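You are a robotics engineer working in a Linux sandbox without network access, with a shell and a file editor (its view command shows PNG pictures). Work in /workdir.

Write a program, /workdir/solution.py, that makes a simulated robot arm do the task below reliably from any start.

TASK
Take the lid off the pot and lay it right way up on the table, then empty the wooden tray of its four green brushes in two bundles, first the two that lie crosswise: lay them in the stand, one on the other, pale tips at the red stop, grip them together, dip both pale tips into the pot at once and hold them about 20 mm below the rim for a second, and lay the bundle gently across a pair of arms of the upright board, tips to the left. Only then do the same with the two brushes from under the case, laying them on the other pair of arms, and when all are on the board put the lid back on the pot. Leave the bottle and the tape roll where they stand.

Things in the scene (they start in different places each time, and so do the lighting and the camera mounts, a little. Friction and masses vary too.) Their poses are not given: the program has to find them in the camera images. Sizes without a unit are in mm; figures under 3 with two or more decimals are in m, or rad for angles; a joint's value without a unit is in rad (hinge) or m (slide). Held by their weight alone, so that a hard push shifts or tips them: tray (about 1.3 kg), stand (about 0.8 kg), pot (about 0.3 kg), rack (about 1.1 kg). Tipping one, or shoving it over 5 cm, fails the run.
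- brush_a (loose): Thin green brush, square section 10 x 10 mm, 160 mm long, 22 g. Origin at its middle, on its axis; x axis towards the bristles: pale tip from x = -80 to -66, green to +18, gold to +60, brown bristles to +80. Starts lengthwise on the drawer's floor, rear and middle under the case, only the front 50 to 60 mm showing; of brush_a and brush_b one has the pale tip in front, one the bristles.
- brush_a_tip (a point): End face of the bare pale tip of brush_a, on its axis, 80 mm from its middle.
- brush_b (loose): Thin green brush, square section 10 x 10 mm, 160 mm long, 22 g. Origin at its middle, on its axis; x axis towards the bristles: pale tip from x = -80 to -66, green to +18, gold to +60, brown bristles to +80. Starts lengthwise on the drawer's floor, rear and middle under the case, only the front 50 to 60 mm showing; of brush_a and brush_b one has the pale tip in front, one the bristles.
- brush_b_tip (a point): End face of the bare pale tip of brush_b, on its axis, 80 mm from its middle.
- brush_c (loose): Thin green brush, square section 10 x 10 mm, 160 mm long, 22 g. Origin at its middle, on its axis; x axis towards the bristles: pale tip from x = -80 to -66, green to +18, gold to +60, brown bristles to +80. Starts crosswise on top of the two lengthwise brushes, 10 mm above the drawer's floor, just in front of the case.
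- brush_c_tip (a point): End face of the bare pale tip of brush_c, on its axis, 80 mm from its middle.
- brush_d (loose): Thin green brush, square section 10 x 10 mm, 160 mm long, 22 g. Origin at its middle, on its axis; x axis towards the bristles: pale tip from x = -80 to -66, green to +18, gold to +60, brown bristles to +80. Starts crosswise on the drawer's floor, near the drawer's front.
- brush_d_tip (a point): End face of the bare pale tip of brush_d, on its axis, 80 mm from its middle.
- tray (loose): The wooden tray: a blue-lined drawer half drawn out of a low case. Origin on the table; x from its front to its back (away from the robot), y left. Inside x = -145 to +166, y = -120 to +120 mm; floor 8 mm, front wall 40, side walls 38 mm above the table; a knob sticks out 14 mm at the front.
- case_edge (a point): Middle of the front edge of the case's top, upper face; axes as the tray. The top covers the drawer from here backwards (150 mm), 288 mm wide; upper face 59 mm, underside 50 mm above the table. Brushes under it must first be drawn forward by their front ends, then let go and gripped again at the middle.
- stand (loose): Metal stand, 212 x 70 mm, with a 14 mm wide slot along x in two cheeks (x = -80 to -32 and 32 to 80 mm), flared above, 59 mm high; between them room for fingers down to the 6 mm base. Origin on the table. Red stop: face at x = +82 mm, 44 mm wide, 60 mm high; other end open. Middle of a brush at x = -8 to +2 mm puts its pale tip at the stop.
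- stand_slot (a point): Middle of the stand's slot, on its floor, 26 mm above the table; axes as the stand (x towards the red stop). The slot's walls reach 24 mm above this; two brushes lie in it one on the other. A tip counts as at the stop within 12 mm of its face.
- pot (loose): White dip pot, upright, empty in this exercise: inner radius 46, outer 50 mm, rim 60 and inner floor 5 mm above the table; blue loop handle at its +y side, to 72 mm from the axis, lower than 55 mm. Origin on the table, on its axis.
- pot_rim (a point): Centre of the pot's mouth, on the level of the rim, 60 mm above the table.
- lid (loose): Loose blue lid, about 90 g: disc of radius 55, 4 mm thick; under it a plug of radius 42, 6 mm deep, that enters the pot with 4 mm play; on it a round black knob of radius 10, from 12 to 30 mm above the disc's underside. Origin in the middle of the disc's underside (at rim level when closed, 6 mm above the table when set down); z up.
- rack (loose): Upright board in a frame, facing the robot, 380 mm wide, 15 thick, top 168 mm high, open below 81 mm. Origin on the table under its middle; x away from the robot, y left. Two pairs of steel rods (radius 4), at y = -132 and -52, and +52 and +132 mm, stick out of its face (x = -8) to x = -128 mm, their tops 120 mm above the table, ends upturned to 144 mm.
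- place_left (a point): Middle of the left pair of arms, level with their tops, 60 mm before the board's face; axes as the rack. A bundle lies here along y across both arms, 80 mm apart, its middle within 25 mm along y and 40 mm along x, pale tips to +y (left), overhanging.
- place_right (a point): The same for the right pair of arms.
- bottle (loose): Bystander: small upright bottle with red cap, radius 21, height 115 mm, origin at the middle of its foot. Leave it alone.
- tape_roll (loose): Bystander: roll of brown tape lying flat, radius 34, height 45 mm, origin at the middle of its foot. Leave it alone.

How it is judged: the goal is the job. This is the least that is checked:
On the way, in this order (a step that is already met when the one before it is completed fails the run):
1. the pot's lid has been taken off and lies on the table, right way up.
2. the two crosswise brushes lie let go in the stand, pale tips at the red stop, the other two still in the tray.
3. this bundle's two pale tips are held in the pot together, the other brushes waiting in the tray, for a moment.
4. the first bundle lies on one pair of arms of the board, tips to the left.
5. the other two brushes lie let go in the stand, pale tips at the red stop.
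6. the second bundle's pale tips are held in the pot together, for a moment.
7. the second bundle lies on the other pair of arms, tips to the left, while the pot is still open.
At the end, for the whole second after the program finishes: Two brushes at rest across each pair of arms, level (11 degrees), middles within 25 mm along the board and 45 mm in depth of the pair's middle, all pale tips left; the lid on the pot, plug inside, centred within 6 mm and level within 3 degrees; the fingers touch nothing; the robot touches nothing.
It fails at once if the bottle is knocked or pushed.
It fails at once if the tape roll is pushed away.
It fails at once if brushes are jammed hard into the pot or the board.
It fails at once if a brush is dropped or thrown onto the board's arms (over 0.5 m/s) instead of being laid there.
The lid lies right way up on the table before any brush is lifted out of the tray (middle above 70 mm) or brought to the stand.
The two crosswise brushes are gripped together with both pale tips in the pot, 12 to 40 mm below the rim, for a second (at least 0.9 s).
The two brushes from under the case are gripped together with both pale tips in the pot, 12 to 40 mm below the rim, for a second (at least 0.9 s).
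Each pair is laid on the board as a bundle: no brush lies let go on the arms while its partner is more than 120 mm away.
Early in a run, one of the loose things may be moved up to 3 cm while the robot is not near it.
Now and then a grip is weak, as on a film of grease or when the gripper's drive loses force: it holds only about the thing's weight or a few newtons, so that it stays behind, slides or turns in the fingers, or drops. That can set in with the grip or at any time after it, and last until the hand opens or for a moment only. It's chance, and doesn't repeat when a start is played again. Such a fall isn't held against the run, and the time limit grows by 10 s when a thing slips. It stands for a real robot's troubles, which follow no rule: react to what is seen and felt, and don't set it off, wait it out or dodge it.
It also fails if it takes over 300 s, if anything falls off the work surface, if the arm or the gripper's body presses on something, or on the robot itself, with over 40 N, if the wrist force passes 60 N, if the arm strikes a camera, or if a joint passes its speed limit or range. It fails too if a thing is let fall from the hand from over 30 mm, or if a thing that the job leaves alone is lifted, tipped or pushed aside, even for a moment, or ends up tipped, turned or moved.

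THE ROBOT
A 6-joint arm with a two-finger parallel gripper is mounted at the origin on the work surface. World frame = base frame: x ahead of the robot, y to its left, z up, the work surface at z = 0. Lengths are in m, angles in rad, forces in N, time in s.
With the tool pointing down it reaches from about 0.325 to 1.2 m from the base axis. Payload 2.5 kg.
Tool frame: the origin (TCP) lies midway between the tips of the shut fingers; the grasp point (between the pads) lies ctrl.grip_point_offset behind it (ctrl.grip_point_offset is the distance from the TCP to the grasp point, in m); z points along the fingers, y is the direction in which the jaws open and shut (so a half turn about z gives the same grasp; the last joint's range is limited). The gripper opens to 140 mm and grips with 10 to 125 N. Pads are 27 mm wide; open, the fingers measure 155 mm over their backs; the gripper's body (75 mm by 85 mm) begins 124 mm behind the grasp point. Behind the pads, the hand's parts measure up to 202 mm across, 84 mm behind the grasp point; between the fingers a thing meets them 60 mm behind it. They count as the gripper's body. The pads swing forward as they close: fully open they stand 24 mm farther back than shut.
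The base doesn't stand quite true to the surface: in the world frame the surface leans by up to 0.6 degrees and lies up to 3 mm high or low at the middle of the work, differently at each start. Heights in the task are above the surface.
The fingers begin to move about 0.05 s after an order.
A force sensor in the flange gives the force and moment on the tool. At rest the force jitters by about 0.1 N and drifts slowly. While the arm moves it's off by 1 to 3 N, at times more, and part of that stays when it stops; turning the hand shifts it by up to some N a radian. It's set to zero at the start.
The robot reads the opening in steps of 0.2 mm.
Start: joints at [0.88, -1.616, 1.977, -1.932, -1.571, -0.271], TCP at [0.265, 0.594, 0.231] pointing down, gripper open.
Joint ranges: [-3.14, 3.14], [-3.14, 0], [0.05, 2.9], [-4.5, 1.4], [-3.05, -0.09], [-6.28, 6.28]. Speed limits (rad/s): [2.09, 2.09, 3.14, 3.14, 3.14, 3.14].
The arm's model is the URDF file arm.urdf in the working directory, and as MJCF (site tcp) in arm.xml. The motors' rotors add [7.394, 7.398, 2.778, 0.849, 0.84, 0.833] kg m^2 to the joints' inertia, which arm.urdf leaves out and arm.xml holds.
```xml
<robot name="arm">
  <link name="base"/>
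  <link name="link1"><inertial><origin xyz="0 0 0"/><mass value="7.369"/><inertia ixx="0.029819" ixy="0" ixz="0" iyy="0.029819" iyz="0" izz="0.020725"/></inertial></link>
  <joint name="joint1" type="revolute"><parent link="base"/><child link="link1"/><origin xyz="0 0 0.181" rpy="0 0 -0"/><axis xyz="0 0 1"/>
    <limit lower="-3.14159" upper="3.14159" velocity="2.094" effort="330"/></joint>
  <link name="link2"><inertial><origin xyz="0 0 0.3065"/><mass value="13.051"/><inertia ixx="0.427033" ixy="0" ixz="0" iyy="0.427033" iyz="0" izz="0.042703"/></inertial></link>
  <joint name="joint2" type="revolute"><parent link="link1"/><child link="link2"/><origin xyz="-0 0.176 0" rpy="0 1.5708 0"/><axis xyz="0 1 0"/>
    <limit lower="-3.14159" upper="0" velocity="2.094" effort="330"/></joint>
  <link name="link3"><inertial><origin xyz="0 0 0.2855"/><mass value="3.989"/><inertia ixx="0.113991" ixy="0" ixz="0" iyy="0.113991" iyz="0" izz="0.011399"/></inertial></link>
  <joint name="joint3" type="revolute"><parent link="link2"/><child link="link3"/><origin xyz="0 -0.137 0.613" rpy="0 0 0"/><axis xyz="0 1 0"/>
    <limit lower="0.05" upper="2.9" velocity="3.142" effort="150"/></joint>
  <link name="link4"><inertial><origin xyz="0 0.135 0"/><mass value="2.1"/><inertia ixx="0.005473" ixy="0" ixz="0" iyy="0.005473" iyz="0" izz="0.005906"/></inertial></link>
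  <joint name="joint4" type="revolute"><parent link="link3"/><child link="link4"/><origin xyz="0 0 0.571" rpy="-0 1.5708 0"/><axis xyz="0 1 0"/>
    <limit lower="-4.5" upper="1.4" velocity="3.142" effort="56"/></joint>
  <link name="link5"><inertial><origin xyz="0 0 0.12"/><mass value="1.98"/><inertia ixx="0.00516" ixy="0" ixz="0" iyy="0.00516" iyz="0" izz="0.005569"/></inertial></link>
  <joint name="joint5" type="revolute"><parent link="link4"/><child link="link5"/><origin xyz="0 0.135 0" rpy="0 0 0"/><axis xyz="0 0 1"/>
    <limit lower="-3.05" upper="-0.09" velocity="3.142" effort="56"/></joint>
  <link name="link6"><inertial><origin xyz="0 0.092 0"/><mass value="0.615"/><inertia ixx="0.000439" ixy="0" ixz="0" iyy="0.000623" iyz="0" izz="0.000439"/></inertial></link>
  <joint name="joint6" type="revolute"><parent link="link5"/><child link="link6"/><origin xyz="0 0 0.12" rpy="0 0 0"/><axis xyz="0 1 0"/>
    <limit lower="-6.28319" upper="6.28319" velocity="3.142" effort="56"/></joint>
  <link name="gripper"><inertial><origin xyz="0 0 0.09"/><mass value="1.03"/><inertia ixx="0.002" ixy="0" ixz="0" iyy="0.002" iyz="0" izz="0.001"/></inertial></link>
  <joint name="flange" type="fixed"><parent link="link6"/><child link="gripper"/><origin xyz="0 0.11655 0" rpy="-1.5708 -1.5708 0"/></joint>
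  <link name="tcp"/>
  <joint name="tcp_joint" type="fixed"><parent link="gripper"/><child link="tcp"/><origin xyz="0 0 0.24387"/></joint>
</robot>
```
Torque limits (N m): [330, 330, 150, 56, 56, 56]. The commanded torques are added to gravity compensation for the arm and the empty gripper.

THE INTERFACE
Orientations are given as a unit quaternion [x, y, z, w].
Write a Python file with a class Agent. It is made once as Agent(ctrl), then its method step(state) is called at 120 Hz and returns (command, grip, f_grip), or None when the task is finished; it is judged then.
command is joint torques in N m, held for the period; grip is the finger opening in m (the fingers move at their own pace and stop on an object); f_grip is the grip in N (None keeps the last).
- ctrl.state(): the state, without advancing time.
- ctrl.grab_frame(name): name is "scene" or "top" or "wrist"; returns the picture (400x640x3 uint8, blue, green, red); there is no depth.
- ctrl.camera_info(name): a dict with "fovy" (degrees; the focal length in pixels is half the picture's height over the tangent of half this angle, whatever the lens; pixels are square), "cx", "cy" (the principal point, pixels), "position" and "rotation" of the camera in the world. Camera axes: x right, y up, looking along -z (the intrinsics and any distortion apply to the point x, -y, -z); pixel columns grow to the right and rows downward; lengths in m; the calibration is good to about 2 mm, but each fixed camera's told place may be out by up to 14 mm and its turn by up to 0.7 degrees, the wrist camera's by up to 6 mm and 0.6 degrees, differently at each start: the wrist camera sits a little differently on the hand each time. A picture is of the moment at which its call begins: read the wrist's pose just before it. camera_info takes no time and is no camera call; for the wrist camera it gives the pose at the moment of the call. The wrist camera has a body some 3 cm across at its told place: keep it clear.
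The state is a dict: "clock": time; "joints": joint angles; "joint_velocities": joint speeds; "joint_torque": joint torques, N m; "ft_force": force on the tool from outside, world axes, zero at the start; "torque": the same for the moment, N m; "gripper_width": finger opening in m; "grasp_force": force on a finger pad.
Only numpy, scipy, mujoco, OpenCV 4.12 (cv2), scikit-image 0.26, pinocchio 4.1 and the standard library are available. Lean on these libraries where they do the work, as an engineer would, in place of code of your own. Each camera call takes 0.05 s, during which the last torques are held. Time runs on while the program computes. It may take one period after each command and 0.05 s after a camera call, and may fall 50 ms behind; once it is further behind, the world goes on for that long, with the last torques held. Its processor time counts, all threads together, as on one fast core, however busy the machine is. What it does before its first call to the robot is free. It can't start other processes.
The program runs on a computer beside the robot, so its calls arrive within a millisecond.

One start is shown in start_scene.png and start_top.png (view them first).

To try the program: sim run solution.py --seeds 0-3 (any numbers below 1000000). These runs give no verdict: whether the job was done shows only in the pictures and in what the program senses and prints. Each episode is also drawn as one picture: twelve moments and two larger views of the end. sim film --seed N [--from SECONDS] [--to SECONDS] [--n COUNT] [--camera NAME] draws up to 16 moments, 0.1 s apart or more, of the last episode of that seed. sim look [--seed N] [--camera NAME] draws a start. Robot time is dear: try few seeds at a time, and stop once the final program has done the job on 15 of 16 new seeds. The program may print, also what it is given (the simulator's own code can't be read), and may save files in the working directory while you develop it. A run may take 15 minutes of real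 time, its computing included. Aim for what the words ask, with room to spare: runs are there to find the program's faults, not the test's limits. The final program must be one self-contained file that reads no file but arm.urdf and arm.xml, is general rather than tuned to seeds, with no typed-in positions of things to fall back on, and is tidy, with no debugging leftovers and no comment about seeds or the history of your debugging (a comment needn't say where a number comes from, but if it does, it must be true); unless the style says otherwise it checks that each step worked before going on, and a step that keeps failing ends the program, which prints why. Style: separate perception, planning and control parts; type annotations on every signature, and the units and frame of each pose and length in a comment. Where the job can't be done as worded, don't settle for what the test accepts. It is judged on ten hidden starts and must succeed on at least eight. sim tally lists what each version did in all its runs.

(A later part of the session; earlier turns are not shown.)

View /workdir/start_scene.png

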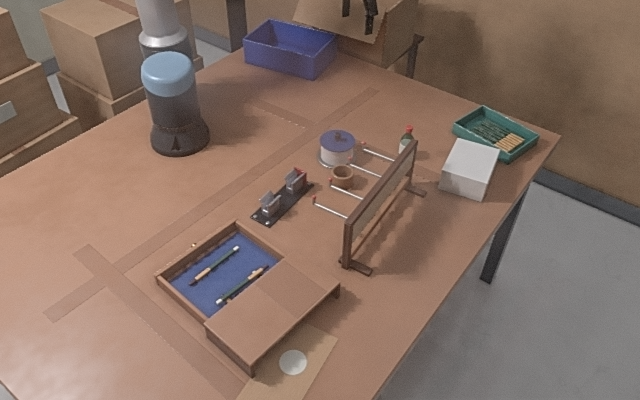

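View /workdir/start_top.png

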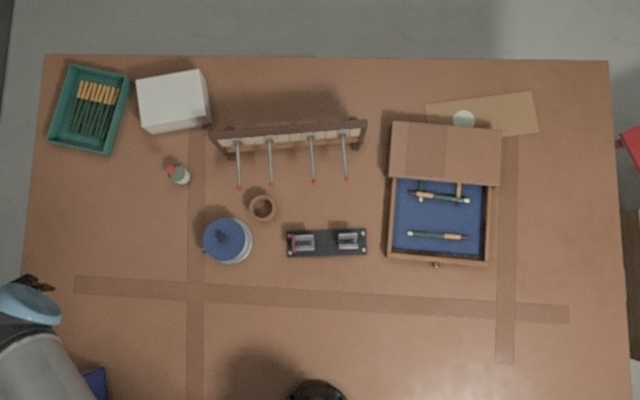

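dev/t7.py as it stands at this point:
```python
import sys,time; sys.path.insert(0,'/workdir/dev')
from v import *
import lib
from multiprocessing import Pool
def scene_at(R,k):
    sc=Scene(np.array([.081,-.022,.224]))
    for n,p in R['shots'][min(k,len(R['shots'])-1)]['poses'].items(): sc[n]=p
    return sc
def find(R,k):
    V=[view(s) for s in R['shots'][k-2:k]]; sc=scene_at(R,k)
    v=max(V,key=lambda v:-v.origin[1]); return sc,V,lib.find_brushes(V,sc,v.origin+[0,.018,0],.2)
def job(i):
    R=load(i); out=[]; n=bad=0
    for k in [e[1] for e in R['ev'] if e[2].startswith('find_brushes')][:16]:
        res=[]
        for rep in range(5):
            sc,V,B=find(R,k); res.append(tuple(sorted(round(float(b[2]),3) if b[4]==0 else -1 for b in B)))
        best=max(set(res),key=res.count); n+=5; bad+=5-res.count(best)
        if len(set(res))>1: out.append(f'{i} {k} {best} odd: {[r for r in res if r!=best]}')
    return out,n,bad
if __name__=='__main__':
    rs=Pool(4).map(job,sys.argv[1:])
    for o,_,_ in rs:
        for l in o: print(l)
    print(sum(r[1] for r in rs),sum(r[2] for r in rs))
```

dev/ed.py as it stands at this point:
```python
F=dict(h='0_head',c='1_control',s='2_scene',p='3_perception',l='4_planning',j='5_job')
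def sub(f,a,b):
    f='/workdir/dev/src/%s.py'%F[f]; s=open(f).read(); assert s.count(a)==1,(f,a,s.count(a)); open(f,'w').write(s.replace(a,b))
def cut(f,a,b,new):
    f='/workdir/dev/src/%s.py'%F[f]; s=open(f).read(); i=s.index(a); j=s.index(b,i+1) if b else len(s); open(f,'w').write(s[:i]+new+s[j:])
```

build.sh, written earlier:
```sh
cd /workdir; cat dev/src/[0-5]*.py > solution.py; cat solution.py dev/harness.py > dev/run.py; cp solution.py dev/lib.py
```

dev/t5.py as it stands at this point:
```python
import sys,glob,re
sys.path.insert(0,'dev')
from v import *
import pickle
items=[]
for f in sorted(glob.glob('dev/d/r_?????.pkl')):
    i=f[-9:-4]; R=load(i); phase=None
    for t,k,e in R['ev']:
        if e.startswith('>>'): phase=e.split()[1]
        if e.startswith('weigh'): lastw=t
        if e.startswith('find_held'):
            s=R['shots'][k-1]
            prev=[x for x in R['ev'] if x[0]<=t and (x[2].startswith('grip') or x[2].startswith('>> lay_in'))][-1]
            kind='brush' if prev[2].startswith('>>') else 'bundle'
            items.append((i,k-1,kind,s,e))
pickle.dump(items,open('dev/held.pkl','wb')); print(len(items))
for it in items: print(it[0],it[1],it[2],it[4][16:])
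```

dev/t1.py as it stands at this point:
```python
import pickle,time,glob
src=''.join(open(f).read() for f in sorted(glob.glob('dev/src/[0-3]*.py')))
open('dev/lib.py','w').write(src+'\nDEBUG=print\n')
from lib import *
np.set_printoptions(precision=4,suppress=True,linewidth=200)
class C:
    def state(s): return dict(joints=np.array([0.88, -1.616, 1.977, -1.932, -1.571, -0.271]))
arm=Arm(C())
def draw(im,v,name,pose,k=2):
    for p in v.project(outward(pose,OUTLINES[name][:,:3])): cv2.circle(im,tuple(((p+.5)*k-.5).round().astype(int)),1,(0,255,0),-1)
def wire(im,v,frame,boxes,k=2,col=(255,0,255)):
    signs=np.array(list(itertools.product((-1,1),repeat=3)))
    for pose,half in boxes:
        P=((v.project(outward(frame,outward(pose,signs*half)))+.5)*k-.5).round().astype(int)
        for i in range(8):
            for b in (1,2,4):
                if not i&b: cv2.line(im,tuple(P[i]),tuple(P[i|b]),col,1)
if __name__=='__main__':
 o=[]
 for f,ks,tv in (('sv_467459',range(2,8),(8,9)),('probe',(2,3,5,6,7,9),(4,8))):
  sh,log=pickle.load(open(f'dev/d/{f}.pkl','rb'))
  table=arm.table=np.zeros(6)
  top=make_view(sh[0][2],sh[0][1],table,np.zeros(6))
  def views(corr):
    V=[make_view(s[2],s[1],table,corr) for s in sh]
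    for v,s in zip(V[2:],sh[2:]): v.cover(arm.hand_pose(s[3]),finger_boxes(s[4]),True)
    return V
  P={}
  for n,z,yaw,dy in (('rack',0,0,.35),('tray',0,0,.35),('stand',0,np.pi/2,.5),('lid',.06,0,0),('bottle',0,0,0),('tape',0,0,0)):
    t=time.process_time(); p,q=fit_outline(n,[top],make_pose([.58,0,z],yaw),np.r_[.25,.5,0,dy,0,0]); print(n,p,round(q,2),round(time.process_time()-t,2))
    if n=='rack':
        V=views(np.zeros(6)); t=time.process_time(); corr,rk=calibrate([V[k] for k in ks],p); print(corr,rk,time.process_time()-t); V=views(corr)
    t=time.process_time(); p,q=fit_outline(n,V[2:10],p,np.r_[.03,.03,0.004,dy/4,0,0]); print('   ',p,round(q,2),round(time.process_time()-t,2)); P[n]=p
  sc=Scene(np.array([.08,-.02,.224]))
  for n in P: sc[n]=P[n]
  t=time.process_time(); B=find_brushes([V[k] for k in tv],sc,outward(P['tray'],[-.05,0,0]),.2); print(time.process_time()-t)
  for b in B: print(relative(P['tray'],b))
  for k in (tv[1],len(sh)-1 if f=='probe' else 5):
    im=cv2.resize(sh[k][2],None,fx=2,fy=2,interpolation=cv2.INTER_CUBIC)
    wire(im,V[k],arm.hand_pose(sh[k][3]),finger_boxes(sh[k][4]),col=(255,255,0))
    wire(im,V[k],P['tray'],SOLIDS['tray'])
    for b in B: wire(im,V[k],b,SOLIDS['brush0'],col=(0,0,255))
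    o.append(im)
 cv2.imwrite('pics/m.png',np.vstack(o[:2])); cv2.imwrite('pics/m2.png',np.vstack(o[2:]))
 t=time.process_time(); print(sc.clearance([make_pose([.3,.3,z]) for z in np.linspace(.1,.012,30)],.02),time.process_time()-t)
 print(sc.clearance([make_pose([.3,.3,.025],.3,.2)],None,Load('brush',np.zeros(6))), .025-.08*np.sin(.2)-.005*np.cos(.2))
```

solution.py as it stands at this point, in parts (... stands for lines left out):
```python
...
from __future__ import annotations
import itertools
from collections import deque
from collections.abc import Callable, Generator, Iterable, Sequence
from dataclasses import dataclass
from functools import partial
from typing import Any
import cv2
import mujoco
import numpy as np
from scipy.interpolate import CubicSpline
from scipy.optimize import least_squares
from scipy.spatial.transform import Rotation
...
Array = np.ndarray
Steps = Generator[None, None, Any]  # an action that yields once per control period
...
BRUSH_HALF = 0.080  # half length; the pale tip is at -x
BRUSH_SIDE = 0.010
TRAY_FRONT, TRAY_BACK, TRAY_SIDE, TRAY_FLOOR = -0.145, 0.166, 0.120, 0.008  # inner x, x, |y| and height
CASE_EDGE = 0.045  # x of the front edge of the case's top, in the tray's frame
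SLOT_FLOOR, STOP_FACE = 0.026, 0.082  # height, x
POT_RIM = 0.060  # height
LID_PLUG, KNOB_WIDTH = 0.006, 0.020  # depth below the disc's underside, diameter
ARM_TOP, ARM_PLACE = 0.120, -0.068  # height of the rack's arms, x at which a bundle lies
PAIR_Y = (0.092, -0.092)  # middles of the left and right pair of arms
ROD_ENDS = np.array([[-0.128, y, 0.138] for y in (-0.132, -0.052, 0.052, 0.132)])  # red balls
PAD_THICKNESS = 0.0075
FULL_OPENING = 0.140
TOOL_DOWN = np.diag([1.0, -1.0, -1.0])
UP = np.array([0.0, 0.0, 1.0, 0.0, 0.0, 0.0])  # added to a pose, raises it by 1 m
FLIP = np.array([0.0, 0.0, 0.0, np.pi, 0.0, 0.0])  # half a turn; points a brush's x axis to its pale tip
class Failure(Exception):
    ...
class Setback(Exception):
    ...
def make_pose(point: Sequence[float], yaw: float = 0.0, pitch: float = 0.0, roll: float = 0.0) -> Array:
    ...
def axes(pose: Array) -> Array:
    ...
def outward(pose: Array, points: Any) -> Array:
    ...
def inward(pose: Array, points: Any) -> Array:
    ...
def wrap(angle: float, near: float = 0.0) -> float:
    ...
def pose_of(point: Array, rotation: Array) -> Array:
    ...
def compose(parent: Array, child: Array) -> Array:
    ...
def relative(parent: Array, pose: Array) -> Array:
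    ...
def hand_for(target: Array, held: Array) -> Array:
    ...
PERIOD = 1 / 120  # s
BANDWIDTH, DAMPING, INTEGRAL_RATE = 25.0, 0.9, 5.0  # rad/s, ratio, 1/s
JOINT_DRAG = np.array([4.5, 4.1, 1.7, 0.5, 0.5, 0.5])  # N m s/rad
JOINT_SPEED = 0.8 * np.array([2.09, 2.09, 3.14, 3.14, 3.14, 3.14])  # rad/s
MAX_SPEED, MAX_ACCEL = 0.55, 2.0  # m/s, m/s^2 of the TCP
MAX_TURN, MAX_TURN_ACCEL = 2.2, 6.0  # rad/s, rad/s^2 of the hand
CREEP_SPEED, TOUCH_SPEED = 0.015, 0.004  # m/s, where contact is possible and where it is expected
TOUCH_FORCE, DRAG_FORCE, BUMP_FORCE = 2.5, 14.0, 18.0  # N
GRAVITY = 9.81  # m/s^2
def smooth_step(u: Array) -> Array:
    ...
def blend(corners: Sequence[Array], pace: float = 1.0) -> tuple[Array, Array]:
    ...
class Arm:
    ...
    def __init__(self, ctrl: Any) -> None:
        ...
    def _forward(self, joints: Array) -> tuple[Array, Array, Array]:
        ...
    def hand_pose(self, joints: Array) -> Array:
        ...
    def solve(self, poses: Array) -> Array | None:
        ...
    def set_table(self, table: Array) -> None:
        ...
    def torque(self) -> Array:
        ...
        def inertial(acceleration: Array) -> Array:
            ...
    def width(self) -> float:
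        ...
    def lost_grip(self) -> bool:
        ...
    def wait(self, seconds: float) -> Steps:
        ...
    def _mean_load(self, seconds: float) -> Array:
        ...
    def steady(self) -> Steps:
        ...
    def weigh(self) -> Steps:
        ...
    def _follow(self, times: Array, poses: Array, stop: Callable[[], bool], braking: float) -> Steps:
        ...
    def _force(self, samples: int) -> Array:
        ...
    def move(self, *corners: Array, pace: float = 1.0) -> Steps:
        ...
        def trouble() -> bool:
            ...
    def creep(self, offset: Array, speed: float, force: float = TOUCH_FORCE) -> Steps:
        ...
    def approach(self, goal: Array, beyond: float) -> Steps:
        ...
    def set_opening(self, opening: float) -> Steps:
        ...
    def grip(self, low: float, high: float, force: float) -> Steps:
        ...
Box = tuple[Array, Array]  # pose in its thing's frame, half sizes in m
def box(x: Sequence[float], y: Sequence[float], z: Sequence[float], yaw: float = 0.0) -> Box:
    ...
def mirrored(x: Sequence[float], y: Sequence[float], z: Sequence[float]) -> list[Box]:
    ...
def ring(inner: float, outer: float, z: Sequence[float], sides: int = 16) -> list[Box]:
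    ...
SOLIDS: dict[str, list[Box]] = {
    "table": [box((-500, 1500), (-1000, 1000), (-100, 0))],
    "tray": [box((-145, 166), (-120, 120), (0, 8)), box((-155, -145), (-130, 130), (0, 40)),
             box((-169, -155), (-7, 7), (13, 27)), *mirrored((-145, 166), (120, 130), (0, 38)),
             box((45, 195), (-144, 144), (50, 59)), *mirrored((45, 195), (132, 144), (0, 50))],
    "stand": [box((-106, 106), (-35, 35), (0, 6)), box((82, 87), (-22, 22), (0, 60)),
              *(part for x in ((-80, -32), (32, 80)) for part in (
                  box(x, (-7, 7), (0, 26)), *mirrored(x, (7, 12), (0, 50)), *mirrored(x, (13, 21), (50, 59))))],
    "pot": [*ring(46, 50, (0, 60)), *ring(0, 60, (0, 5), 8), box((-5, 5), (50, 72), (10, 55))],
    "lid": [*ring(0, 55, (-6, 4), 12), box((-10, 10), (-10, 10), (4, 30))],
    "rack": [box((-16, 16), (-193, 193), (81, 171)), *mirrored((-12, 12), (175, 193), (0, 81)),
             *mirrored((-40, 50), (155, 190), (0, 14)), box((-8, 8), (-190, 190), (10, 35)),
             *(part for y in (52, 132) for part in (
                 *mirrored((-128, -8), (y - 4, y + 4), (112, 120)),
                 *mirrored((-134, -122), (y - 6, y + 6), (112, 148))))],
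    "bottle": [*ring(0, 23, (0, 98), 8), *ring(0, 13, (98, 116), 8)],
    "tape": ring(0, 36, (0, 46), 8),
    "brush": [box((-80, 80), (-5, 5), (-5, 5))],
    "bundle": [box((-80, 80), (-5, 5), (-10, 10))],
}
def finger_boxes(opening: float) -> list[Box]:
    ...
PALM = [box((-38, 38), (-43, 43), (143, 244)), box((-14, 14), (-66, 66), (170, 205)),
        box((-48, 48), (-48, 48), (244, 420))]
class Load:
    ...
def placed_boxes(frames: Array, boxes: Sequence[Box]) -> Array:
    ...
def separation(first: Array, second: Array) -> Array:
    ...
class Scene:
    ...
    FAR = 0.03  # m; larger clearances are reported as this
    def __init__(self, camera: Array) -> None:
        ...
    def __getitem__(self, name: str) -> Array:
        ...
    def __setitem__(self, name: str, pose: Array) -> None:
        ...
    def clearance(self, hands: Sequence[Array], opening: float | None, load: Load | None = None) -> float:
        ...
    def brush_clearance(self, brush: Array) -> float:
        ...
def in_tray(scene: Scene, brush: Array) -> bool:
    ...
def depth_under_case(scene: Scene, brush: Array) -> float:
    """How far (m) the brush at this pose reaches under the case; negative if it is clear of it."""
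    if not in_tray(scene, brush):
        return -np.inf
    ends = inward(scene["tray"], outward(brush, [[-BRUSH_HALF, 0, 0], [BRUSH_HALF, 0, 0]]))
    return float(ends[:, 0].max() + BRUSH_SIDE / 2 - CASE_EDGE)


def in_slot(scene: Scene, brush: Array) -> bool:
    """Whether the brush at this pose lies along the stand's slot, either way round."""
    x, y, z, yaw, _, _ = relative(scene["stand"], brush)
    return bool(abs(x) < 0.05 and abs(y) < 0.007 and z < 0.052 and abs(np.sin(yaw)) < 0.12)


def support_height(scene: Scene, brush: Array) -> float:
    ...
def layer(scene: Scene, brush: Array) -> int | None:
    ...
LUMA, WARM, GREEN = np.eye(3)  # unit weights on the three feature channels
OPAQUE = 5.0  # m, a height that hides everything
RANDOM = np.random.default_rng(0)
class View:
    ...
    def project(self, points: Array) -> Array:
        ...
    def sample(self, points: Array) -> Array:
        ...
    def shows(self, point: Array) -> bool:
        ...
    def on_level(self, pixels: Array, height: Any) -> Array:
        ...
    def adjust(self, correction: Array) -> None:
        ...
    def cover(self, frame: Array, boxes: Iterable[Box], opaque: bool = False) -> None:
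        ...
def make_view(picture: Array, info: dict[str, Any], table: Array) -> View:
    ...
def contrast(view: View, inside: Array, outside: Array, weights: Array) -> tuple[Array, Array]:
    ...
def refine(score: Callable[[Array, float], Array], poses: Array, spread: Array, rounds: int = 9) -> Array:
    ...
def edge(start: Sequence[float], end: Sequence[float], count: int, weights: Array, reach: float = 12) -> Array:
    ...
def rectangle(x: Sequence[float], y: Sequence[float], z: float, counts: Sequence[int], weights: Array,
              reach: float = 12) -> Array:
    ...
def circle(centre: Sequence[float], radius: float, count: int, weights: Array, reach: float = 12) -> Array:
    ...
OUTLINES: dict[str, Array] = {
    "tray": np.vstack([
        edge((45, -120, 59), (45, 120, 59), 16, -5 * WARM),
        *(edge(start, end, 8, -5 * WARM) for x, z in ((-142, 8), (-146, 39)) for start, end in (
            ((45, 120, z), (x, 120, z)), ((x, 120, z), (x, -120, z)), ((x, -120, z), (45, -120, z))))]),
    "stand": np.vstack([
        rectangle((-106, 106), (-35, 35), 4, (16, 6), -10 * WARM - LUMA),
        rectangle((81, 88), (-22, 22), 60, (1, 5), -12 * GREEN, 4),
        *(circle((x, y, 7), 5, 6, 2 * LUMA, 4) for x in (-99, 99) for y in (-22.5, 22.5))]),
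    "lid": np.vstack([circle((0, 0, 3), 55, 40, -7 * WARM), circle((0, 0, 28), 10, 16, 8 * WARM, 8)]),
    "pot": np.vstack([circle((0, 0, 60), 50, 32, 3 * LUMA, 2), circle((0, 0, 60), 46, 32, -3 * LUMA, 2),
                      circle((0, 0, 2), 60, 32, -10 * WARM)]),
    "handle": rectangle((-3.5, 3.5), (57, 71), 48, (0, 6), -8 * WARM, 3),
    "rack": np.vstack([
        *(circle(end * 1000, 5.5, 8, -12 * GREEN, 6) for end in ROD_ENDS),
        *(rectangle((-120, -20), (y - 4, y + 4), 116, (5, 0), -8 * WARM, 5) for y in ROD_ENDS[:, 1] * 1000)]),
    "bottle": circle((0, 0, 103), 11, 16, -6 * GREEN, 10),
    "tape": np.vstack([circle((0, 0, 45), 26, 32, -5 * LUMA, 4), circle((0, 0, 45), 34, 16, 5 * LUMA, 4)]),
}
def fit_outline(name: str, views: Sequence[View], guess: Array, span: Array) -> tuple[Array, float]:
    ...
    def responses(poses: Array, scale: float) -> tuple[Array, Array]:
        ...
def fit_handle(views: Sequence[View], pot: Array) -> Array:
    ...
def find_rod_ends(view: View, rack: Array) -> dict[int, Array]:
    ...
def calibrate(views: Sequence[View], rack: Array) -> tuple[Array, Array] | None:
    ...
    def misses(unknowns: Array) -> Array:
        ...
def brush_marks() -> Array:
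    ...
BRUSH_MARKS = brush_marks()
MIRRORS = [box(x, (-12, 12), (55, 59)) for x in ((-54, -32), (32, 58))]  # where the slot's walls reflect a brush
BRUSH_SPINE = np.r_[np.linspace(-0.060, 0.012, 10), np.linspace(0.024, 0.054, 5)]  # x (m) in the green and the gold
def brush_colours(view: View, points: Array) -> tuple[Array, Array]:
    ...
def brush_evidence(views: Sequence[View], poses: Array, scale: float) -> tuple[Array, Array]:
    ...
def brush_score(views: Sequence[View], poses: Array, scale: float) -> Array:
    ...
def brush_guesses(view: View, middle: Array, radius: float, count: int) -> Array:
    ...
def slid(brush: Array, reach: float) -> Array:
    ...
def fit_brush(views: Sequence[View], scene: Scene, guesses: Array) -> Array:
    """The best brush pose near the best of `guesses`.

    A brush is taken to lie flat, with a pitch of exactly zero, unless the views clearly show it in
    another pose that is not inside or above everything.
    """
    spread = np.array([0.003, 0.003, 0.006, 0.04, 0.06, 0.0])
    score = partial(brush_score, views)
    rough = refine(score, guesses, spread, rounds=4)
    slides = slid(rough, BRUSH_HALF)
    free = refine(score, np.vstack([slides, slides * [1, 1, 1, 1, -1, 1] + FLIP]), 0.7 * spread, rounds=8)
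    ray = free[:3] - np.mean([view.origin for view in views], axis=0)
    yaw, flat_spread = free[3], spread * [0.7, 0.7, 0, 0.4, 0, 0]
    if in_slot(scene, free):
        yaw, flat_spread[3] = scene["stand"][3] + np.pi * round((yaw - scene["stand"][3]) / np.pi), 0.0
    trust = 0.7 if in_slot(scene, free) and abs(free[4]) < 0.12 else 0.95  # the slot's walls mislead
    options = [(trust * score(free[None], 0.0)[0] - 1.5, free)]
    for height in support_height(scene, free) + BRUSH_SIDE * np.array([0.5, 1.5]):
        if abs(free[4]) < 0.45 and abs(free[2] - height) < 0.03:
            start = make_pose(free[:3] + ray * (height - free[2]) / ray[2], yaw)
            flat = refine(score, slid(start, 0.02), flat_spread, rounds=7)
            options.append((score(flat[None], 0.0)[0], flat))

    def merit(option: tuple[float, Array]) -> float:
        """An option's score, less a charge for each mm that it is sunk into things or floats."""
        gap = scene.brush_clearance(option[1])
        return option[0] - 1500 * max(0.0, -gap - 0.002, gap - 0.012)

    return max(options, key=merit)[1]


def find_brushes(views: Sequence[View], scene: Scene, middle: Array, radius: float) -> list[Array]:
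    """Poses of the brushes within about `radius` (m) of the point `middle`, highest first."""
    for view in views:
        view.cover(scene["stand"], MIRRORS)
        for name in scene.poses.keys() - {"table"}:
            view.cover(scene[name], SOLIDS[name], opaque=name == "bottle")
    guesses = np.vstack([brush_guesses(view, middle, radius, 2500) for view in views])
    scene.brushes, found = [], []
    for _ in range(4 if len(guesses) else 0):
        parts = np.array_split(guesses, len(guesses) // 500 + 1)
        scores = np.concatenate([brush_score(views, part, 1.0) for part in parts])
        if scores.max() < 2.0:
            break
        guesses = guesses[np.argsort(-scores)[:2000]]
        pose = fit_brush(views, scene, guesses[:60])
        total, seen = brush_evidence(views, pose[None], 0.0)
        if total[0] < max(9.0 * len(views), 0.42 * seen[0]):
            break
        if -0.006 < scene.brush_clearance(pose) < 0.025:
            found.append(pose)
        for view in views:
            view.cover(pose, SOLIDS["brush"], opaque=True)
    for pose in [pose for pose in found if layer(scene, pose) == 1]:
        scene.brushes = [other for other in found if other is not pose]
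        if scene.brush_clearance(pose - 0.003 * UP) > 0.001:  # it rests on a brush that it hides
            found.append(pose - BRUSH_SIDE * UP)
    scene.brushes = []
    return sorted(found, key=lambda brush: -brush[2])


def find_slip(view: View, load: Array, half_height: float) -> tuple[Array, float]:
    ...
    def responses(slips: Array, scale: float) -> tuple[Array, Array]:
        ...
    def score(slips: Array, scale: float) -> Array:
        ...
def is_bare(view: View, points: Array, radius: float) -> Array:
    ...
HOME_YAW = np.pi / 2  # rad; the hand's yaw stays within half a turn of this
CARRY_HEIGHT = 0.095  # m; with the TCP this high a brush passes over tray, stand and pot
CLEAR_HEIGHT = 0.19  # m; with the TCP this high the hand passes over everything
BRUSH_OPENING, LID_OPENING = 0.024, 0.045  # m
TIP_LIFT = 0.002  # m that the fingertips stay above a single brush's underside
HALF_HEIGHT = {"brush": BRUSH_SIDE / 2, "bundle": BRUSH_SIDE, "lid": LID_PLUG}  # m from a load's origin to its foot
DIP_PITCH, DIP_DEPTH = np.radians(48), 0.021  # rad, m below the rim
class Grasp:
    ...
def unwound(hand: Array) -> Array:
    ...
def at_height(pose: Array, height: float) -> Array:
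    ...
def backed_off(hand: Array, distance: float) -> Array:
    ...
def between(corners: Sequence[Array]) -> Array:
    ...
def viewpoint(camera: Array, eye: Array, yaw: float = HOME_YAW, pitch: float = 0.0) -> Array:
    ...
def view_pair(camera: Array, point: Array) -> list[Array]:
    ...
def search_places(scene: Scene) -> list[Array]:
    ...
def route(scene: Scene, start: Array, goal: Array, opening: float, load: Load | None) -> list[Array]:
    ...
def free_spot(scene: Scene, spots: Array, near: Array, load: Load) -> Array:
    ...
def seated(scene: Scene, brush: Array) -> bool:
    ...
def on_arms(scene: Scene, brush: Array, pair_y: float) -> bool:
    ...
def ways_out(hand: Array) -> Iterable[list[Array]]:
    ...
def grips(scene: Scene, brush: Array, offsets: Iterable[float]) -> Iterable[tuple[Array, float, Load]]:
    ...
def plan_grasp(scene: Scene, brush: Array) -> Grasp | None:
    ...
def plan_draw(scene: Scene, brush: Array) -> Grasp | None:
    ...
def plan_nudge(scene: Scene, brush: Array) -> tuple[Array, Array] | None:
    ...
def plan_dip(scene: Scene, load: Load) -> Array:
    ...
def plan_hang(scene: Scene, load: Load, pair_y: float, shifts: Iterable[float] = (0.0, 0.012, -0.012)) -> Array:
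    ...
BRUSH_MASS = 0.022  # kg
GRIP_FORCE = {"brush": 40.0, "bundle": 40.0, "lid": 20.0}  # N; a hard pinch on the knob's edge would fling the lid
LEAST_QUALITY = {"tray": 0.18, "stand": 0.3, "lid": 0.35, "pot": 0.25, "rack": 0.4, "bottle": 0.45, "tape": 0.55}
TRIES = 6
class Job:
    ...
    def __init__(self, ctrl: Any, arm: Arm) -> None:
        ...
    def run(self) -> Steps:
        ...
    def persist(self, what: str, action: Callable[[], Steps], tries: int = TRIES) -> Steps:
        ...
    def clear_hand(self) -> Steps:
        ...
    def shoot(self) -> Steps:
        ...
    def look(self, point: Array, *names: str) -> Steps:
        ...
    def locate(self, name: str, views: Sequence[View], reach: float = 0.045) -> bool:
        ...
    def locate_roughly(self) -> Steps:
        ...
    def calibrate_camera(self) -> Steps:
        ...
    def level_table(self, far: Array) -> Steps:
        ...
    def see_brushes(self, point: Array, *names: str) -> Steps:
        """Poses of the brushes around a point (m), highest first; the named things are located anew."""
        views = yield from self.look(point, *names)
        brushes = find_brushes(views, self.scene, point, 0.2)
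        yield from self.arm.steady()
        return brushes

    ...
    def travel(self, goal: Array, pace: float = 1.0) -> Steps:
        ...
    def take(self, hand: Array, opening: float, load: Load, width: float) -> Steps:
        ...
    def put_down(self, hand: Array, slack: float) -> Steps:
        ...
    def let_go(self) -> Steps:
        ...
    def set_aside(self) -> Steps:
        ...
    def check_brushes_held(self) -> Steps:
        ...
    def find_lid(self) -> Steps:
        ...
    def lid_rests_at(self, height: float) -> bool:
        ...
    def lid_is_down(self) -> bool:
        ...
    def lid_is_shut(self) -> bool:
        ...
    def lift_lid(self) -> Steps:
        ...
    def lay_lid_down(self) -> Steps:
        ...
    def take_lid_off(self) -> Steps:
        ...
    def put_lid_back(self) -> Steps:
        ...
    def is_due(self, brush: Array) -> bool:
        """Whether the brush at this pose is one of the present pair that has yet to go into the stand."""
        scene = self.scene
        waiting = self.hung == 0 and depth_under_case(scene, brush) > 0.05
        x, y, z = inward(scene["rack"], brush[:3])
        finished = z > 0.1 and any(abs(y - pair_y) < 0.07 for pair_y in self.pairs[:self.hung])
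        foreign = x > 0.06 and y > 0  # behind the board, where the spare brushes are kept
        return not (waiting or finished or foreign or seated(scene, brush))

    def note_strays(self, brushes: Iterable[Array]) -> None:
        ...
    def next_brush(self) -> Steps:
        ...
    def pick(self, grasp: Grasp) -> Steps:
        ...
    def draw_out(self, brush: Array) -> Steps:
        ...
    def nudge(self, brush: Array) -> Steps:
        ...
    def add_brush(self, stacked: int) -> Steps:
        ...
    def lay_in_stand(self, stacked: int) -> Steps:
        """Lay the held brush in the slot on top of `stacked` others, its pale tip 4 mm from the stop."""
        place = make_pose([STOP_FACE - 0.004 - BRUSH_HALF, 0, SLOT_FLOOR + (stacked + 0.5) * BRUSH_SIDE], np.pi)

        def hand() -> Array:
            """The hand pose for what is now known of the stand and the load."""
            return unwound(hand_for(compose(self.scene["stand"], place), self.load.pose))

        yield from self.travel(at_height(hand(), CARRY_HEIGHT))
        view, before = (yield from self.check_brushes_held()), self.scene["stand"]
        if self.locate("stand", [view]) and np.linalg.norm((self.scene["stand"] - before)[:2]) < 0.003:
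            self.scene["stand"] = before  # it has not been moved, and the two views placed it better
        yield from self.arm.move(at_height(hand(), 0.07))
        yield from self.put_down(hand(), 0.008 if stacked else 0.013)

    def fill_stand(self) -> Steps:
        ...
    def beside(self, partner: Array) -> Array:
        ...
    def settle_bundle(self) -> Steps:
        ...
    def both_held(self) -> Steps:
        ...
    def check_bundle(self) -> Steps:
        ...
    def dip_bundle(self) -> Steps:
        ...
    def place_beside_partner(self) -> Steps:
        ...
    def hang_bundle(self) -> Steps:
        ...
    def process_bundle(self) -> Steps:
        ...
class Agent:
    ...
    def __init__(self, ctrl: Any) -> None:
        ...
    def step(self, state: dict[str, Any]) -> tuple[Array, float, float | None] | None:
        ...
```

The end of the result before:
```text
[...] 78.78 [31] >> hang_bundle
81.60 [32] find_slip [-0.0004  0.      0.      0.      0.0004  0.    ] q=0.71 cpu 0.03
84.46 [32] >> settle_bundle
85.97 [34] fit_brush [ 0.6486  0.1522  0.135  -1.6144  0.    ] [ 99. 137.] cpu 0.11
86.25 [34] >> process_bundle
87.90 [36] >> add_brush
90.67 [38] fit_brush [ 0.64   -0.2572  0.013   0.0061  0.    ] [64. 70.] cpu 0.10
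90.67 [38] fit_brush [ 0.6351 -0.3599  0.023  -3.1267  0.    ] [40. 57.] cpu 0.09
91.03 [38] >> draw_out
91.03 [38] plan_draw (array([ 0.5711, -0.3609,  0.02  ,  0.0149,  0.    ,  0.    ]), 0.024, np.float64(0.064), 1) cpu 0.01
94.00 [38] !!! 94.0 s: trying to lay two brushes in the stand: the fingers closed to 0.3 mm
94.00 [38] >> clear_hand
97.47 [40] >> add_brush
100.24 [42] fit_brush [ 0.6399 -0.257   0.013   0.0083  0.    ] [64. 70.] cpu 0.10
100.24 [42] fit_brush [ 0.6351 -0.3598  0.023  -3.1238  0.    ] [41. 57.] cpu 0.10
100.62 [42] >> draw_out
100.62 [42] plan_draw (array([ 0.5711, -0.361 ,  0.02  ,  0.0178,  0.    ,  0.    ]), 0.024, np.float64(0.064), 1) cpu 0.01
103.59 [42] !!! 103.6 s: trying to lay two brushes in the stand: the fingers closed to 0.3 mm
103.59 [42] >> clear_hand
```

```bash
cd /workdir && cat > dev/t13.py <<'E'
import sys; sys.path.insert(0,'/workdir/dev')
from t7 import *
o=[]
for i,ks in (('20563',(16,21,26)),('68129',(21,))):
    R=load(i)
    for k in ks:
        s=R['shots'][k]; v=view(s); im=cv2.resize(s['im'],None,fx=3,fy=3,interpolation=cv2.INTER_CUBIC)
        c=v.project(outward(v.hand,[.045,0,.003])); 
        wire(im,v,compose(v.hand,make_pose([0,0,.003],np.pi)),SOLIDS['brush'],3)
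        c=(c*3).astype(int); o.append(im[max(0,c[1]-300):max(0,c[1]-300)+560,c[0]-200:c[0]+200])
R=load('68129'); sc,V,B=find(R,38)
for s,v in zip(R['shots'][36:38],V):
    im=cv2.resize(s['im'],None,fx=5,fy=5,interpolation=cv2.INTER_CUBIC)
    b=[b for b in B if b[1]<-.3][0]; print(b); 
    c=(v.project(outward(b,[.05,0,0]))*5).astype(int); raw=im[c[1]-140:c[1]+140,c[0]-400:c[0]+400].copy()
    wire(im,v,b,SOLIDS['brush'],5)
    for x in (60,18): wire(im,v,b,[box((x,x),(-5,5),(-5,5))],5,(0,255,0))
    o.append(np.vstack([raw,im[c[1]-140:c[1]+140,c[0]-400:c[0]+400]]))
cv2.imwrite('pics/m.png',np.vstack([np.hstack(o[:4]),np.hstack(o[4:])]))
E
python3 dev/t13.py
```

View /workdir/pics/m.png

```text
[ 0.6351 -0.3601  0.023  -3.1289  0.      0.    ]
[ 0.6351 -0.3601  0.023  -3.1289  0.      0.    ]
```

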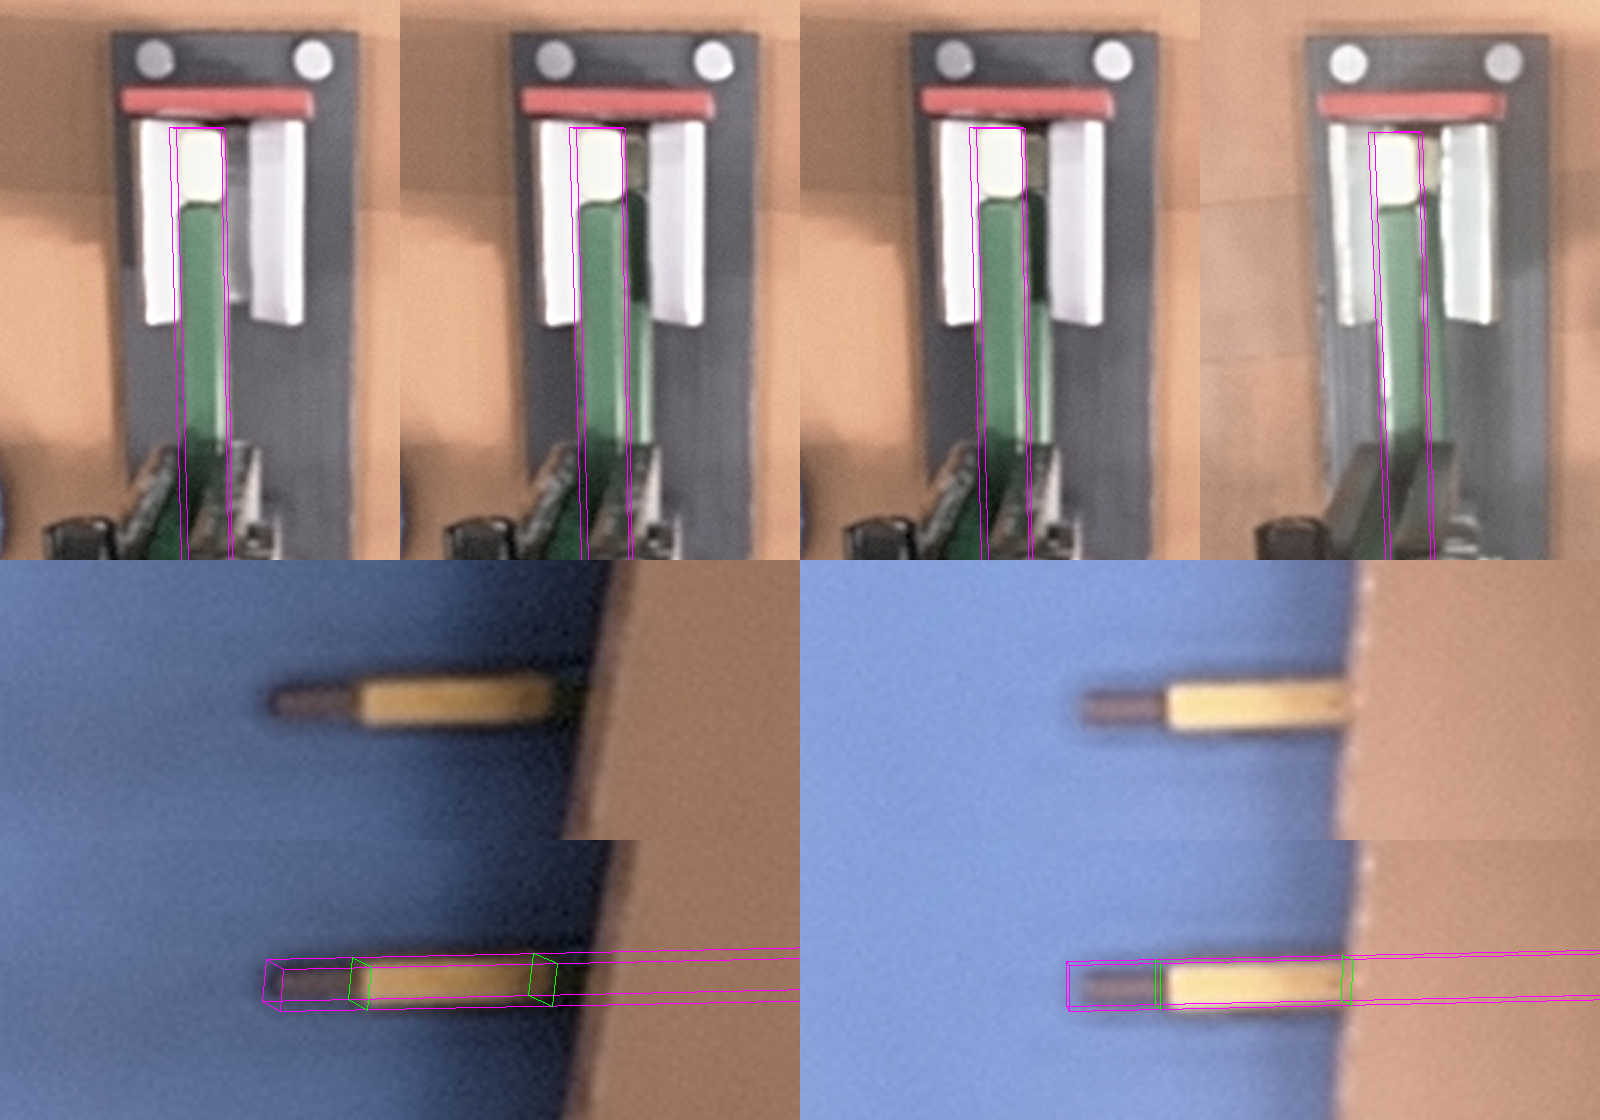

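```bash
cd /workdir && python3 - <<'E'
import sys; sys.path.insert(0,'dev')
from ed import *
sub('s','''def in_slot(''','''def lies_deep(scene: Scene, brush: Array) -> bool:
    """Whether a good part of the brush at this pose is under the case."""
    return depth_under_case(scene, brush) > 0.05


def in_slot(''')
sub('j','depth_under_case(scene, brush) > 0.05','lies_deep(scene, brush)')
sub('p','''    trust = 0.7 if in_slot(scene, free) and abs(free[4]) < 0.12 else 0.95  # the slot's walls mislead
''','''    deep = lies_deep(scene, free)  # then too little shows to judge its height, but it can only be on the floor
    trust = 0.7 if deep or (in_slot(scene, free) and abs(free[4]) < 0.12) else 0.95  # the slot's walls mislead
''')
sub('p','BRUSH_SIDE * np.array([0.5, 1.5]):','BRUSH_SIDE * np.array([0.5] if deep else [0.5, 1.5]):')
sub('j','''        yield from self.travel(at_height(hand(), CARRY_HEIGHT))
''','''        aside = make_pose(-self.camera[1] * axes(hand())[:, 1])  # so the held brush shows apart from one in the slot
        yield from self.travel(at_height(hand(), CARRY_HEIGHT) + aside)
''')
E
sh dev/build.sh; awk 'length>120{print FNR}' solution.py; cat > dev/t14.py <<'E'
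import sys,glob,re; sys.path.insert(0,'/workdir/dev')
from t7 import *
ids=[f[-9:-4] for f in sorted(glob.glob('dev/d/r_?????.pkl'))]
src=open('dev/lib.py').read().replace('    return max(options, key=merit)[1]\n\n\ndef find_brushes','    OPT.append([(merit(o),o[1]) for o in options])\n    return max(options, key=merit)[1]\n\n\ndef find_brushes')
import types; M=types.ModuleType('m2'); sys.modules['m2']=M; exec(src,M.__dict__); M.OPT=[]
def job(i):
    R=load(i); out=[]
    for k in [e[1] for e in R['ev'] if e[2].startswith('find_brushes')][:14]:
        if R['shots'][k-1]['w']<.015: continue
        V=[view(s) for s in R['shots'][k-2:k]]; sc=scene_at(R,k); v=max(V,key=lambda v:-v.origin[1]); M.OPT.clear(); mid=v.origin+[0,.018,0]
        B=M.find_brushes(V,sc,mid,.2)
        for o in M.OPT:
            o=sorted(o,key=lambda x:-x[0]); b=o[0][1]
            if any(b is x for x in B) and np.linalg.norm((b-mid)[:2])<.18:
                where='slot' if in_slot(sc,b) else 'deep' if lies_deep(sc,b) else 'tray' if in_tray(sc,b) else 'arms' if b[2]>.1 else 'table'
                out.append((where,layer(sc,b),round(o[0][0]-o[1][0],1) if len(o)>1 else 99,i,k,round(float(np.linalg.norm((b-mid)[:2])),2),'free' if len(o)>1 and o[1][1][4] else 'flat'))
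    return out
rs=sum(Pool(4).map(job,ids),[]); import collections; G=collections.defaultdict(list)
for r in rs: G[r[:2]].append(r[2:])
for g,l in sorted(G.items(),key=str): l.sort(); print(g,len(l),'median',l[len(l)//2][0],[(float(x[0]),)+x[1:] for x in l[:5]])
E
OMP_NUM_THREADS=1 OPENBLAS_NUM_THREADS=1 python3 dev/t14.py
```

```text
multiprocessing.pool.RemoteTraceback: 
"""
Traceback (most recent call last):
  File "/workdir/dev/t14.py", line 14, in job
    if any(b is x for x in B) and np.linalg.norm((b-mid)[:2])<.18:
                                                  ~^~~~
ValueError: operands could not be broadcast together with shapes (6,) (3,) 
"""

The above exception was the direct cause of the following exception:

Traceback (most recent call last):
  File "/workdir/dev/t14.py", line 18, in <module>
    rs=sum(Pool(4).map(job,ids),[]); import collections; G=collections.defaultdict(list)
           ~~~~~~~~~~~^^^^^^^^^
ValueError: operands could not be broadcast together with shapes (6,) (3,)
```

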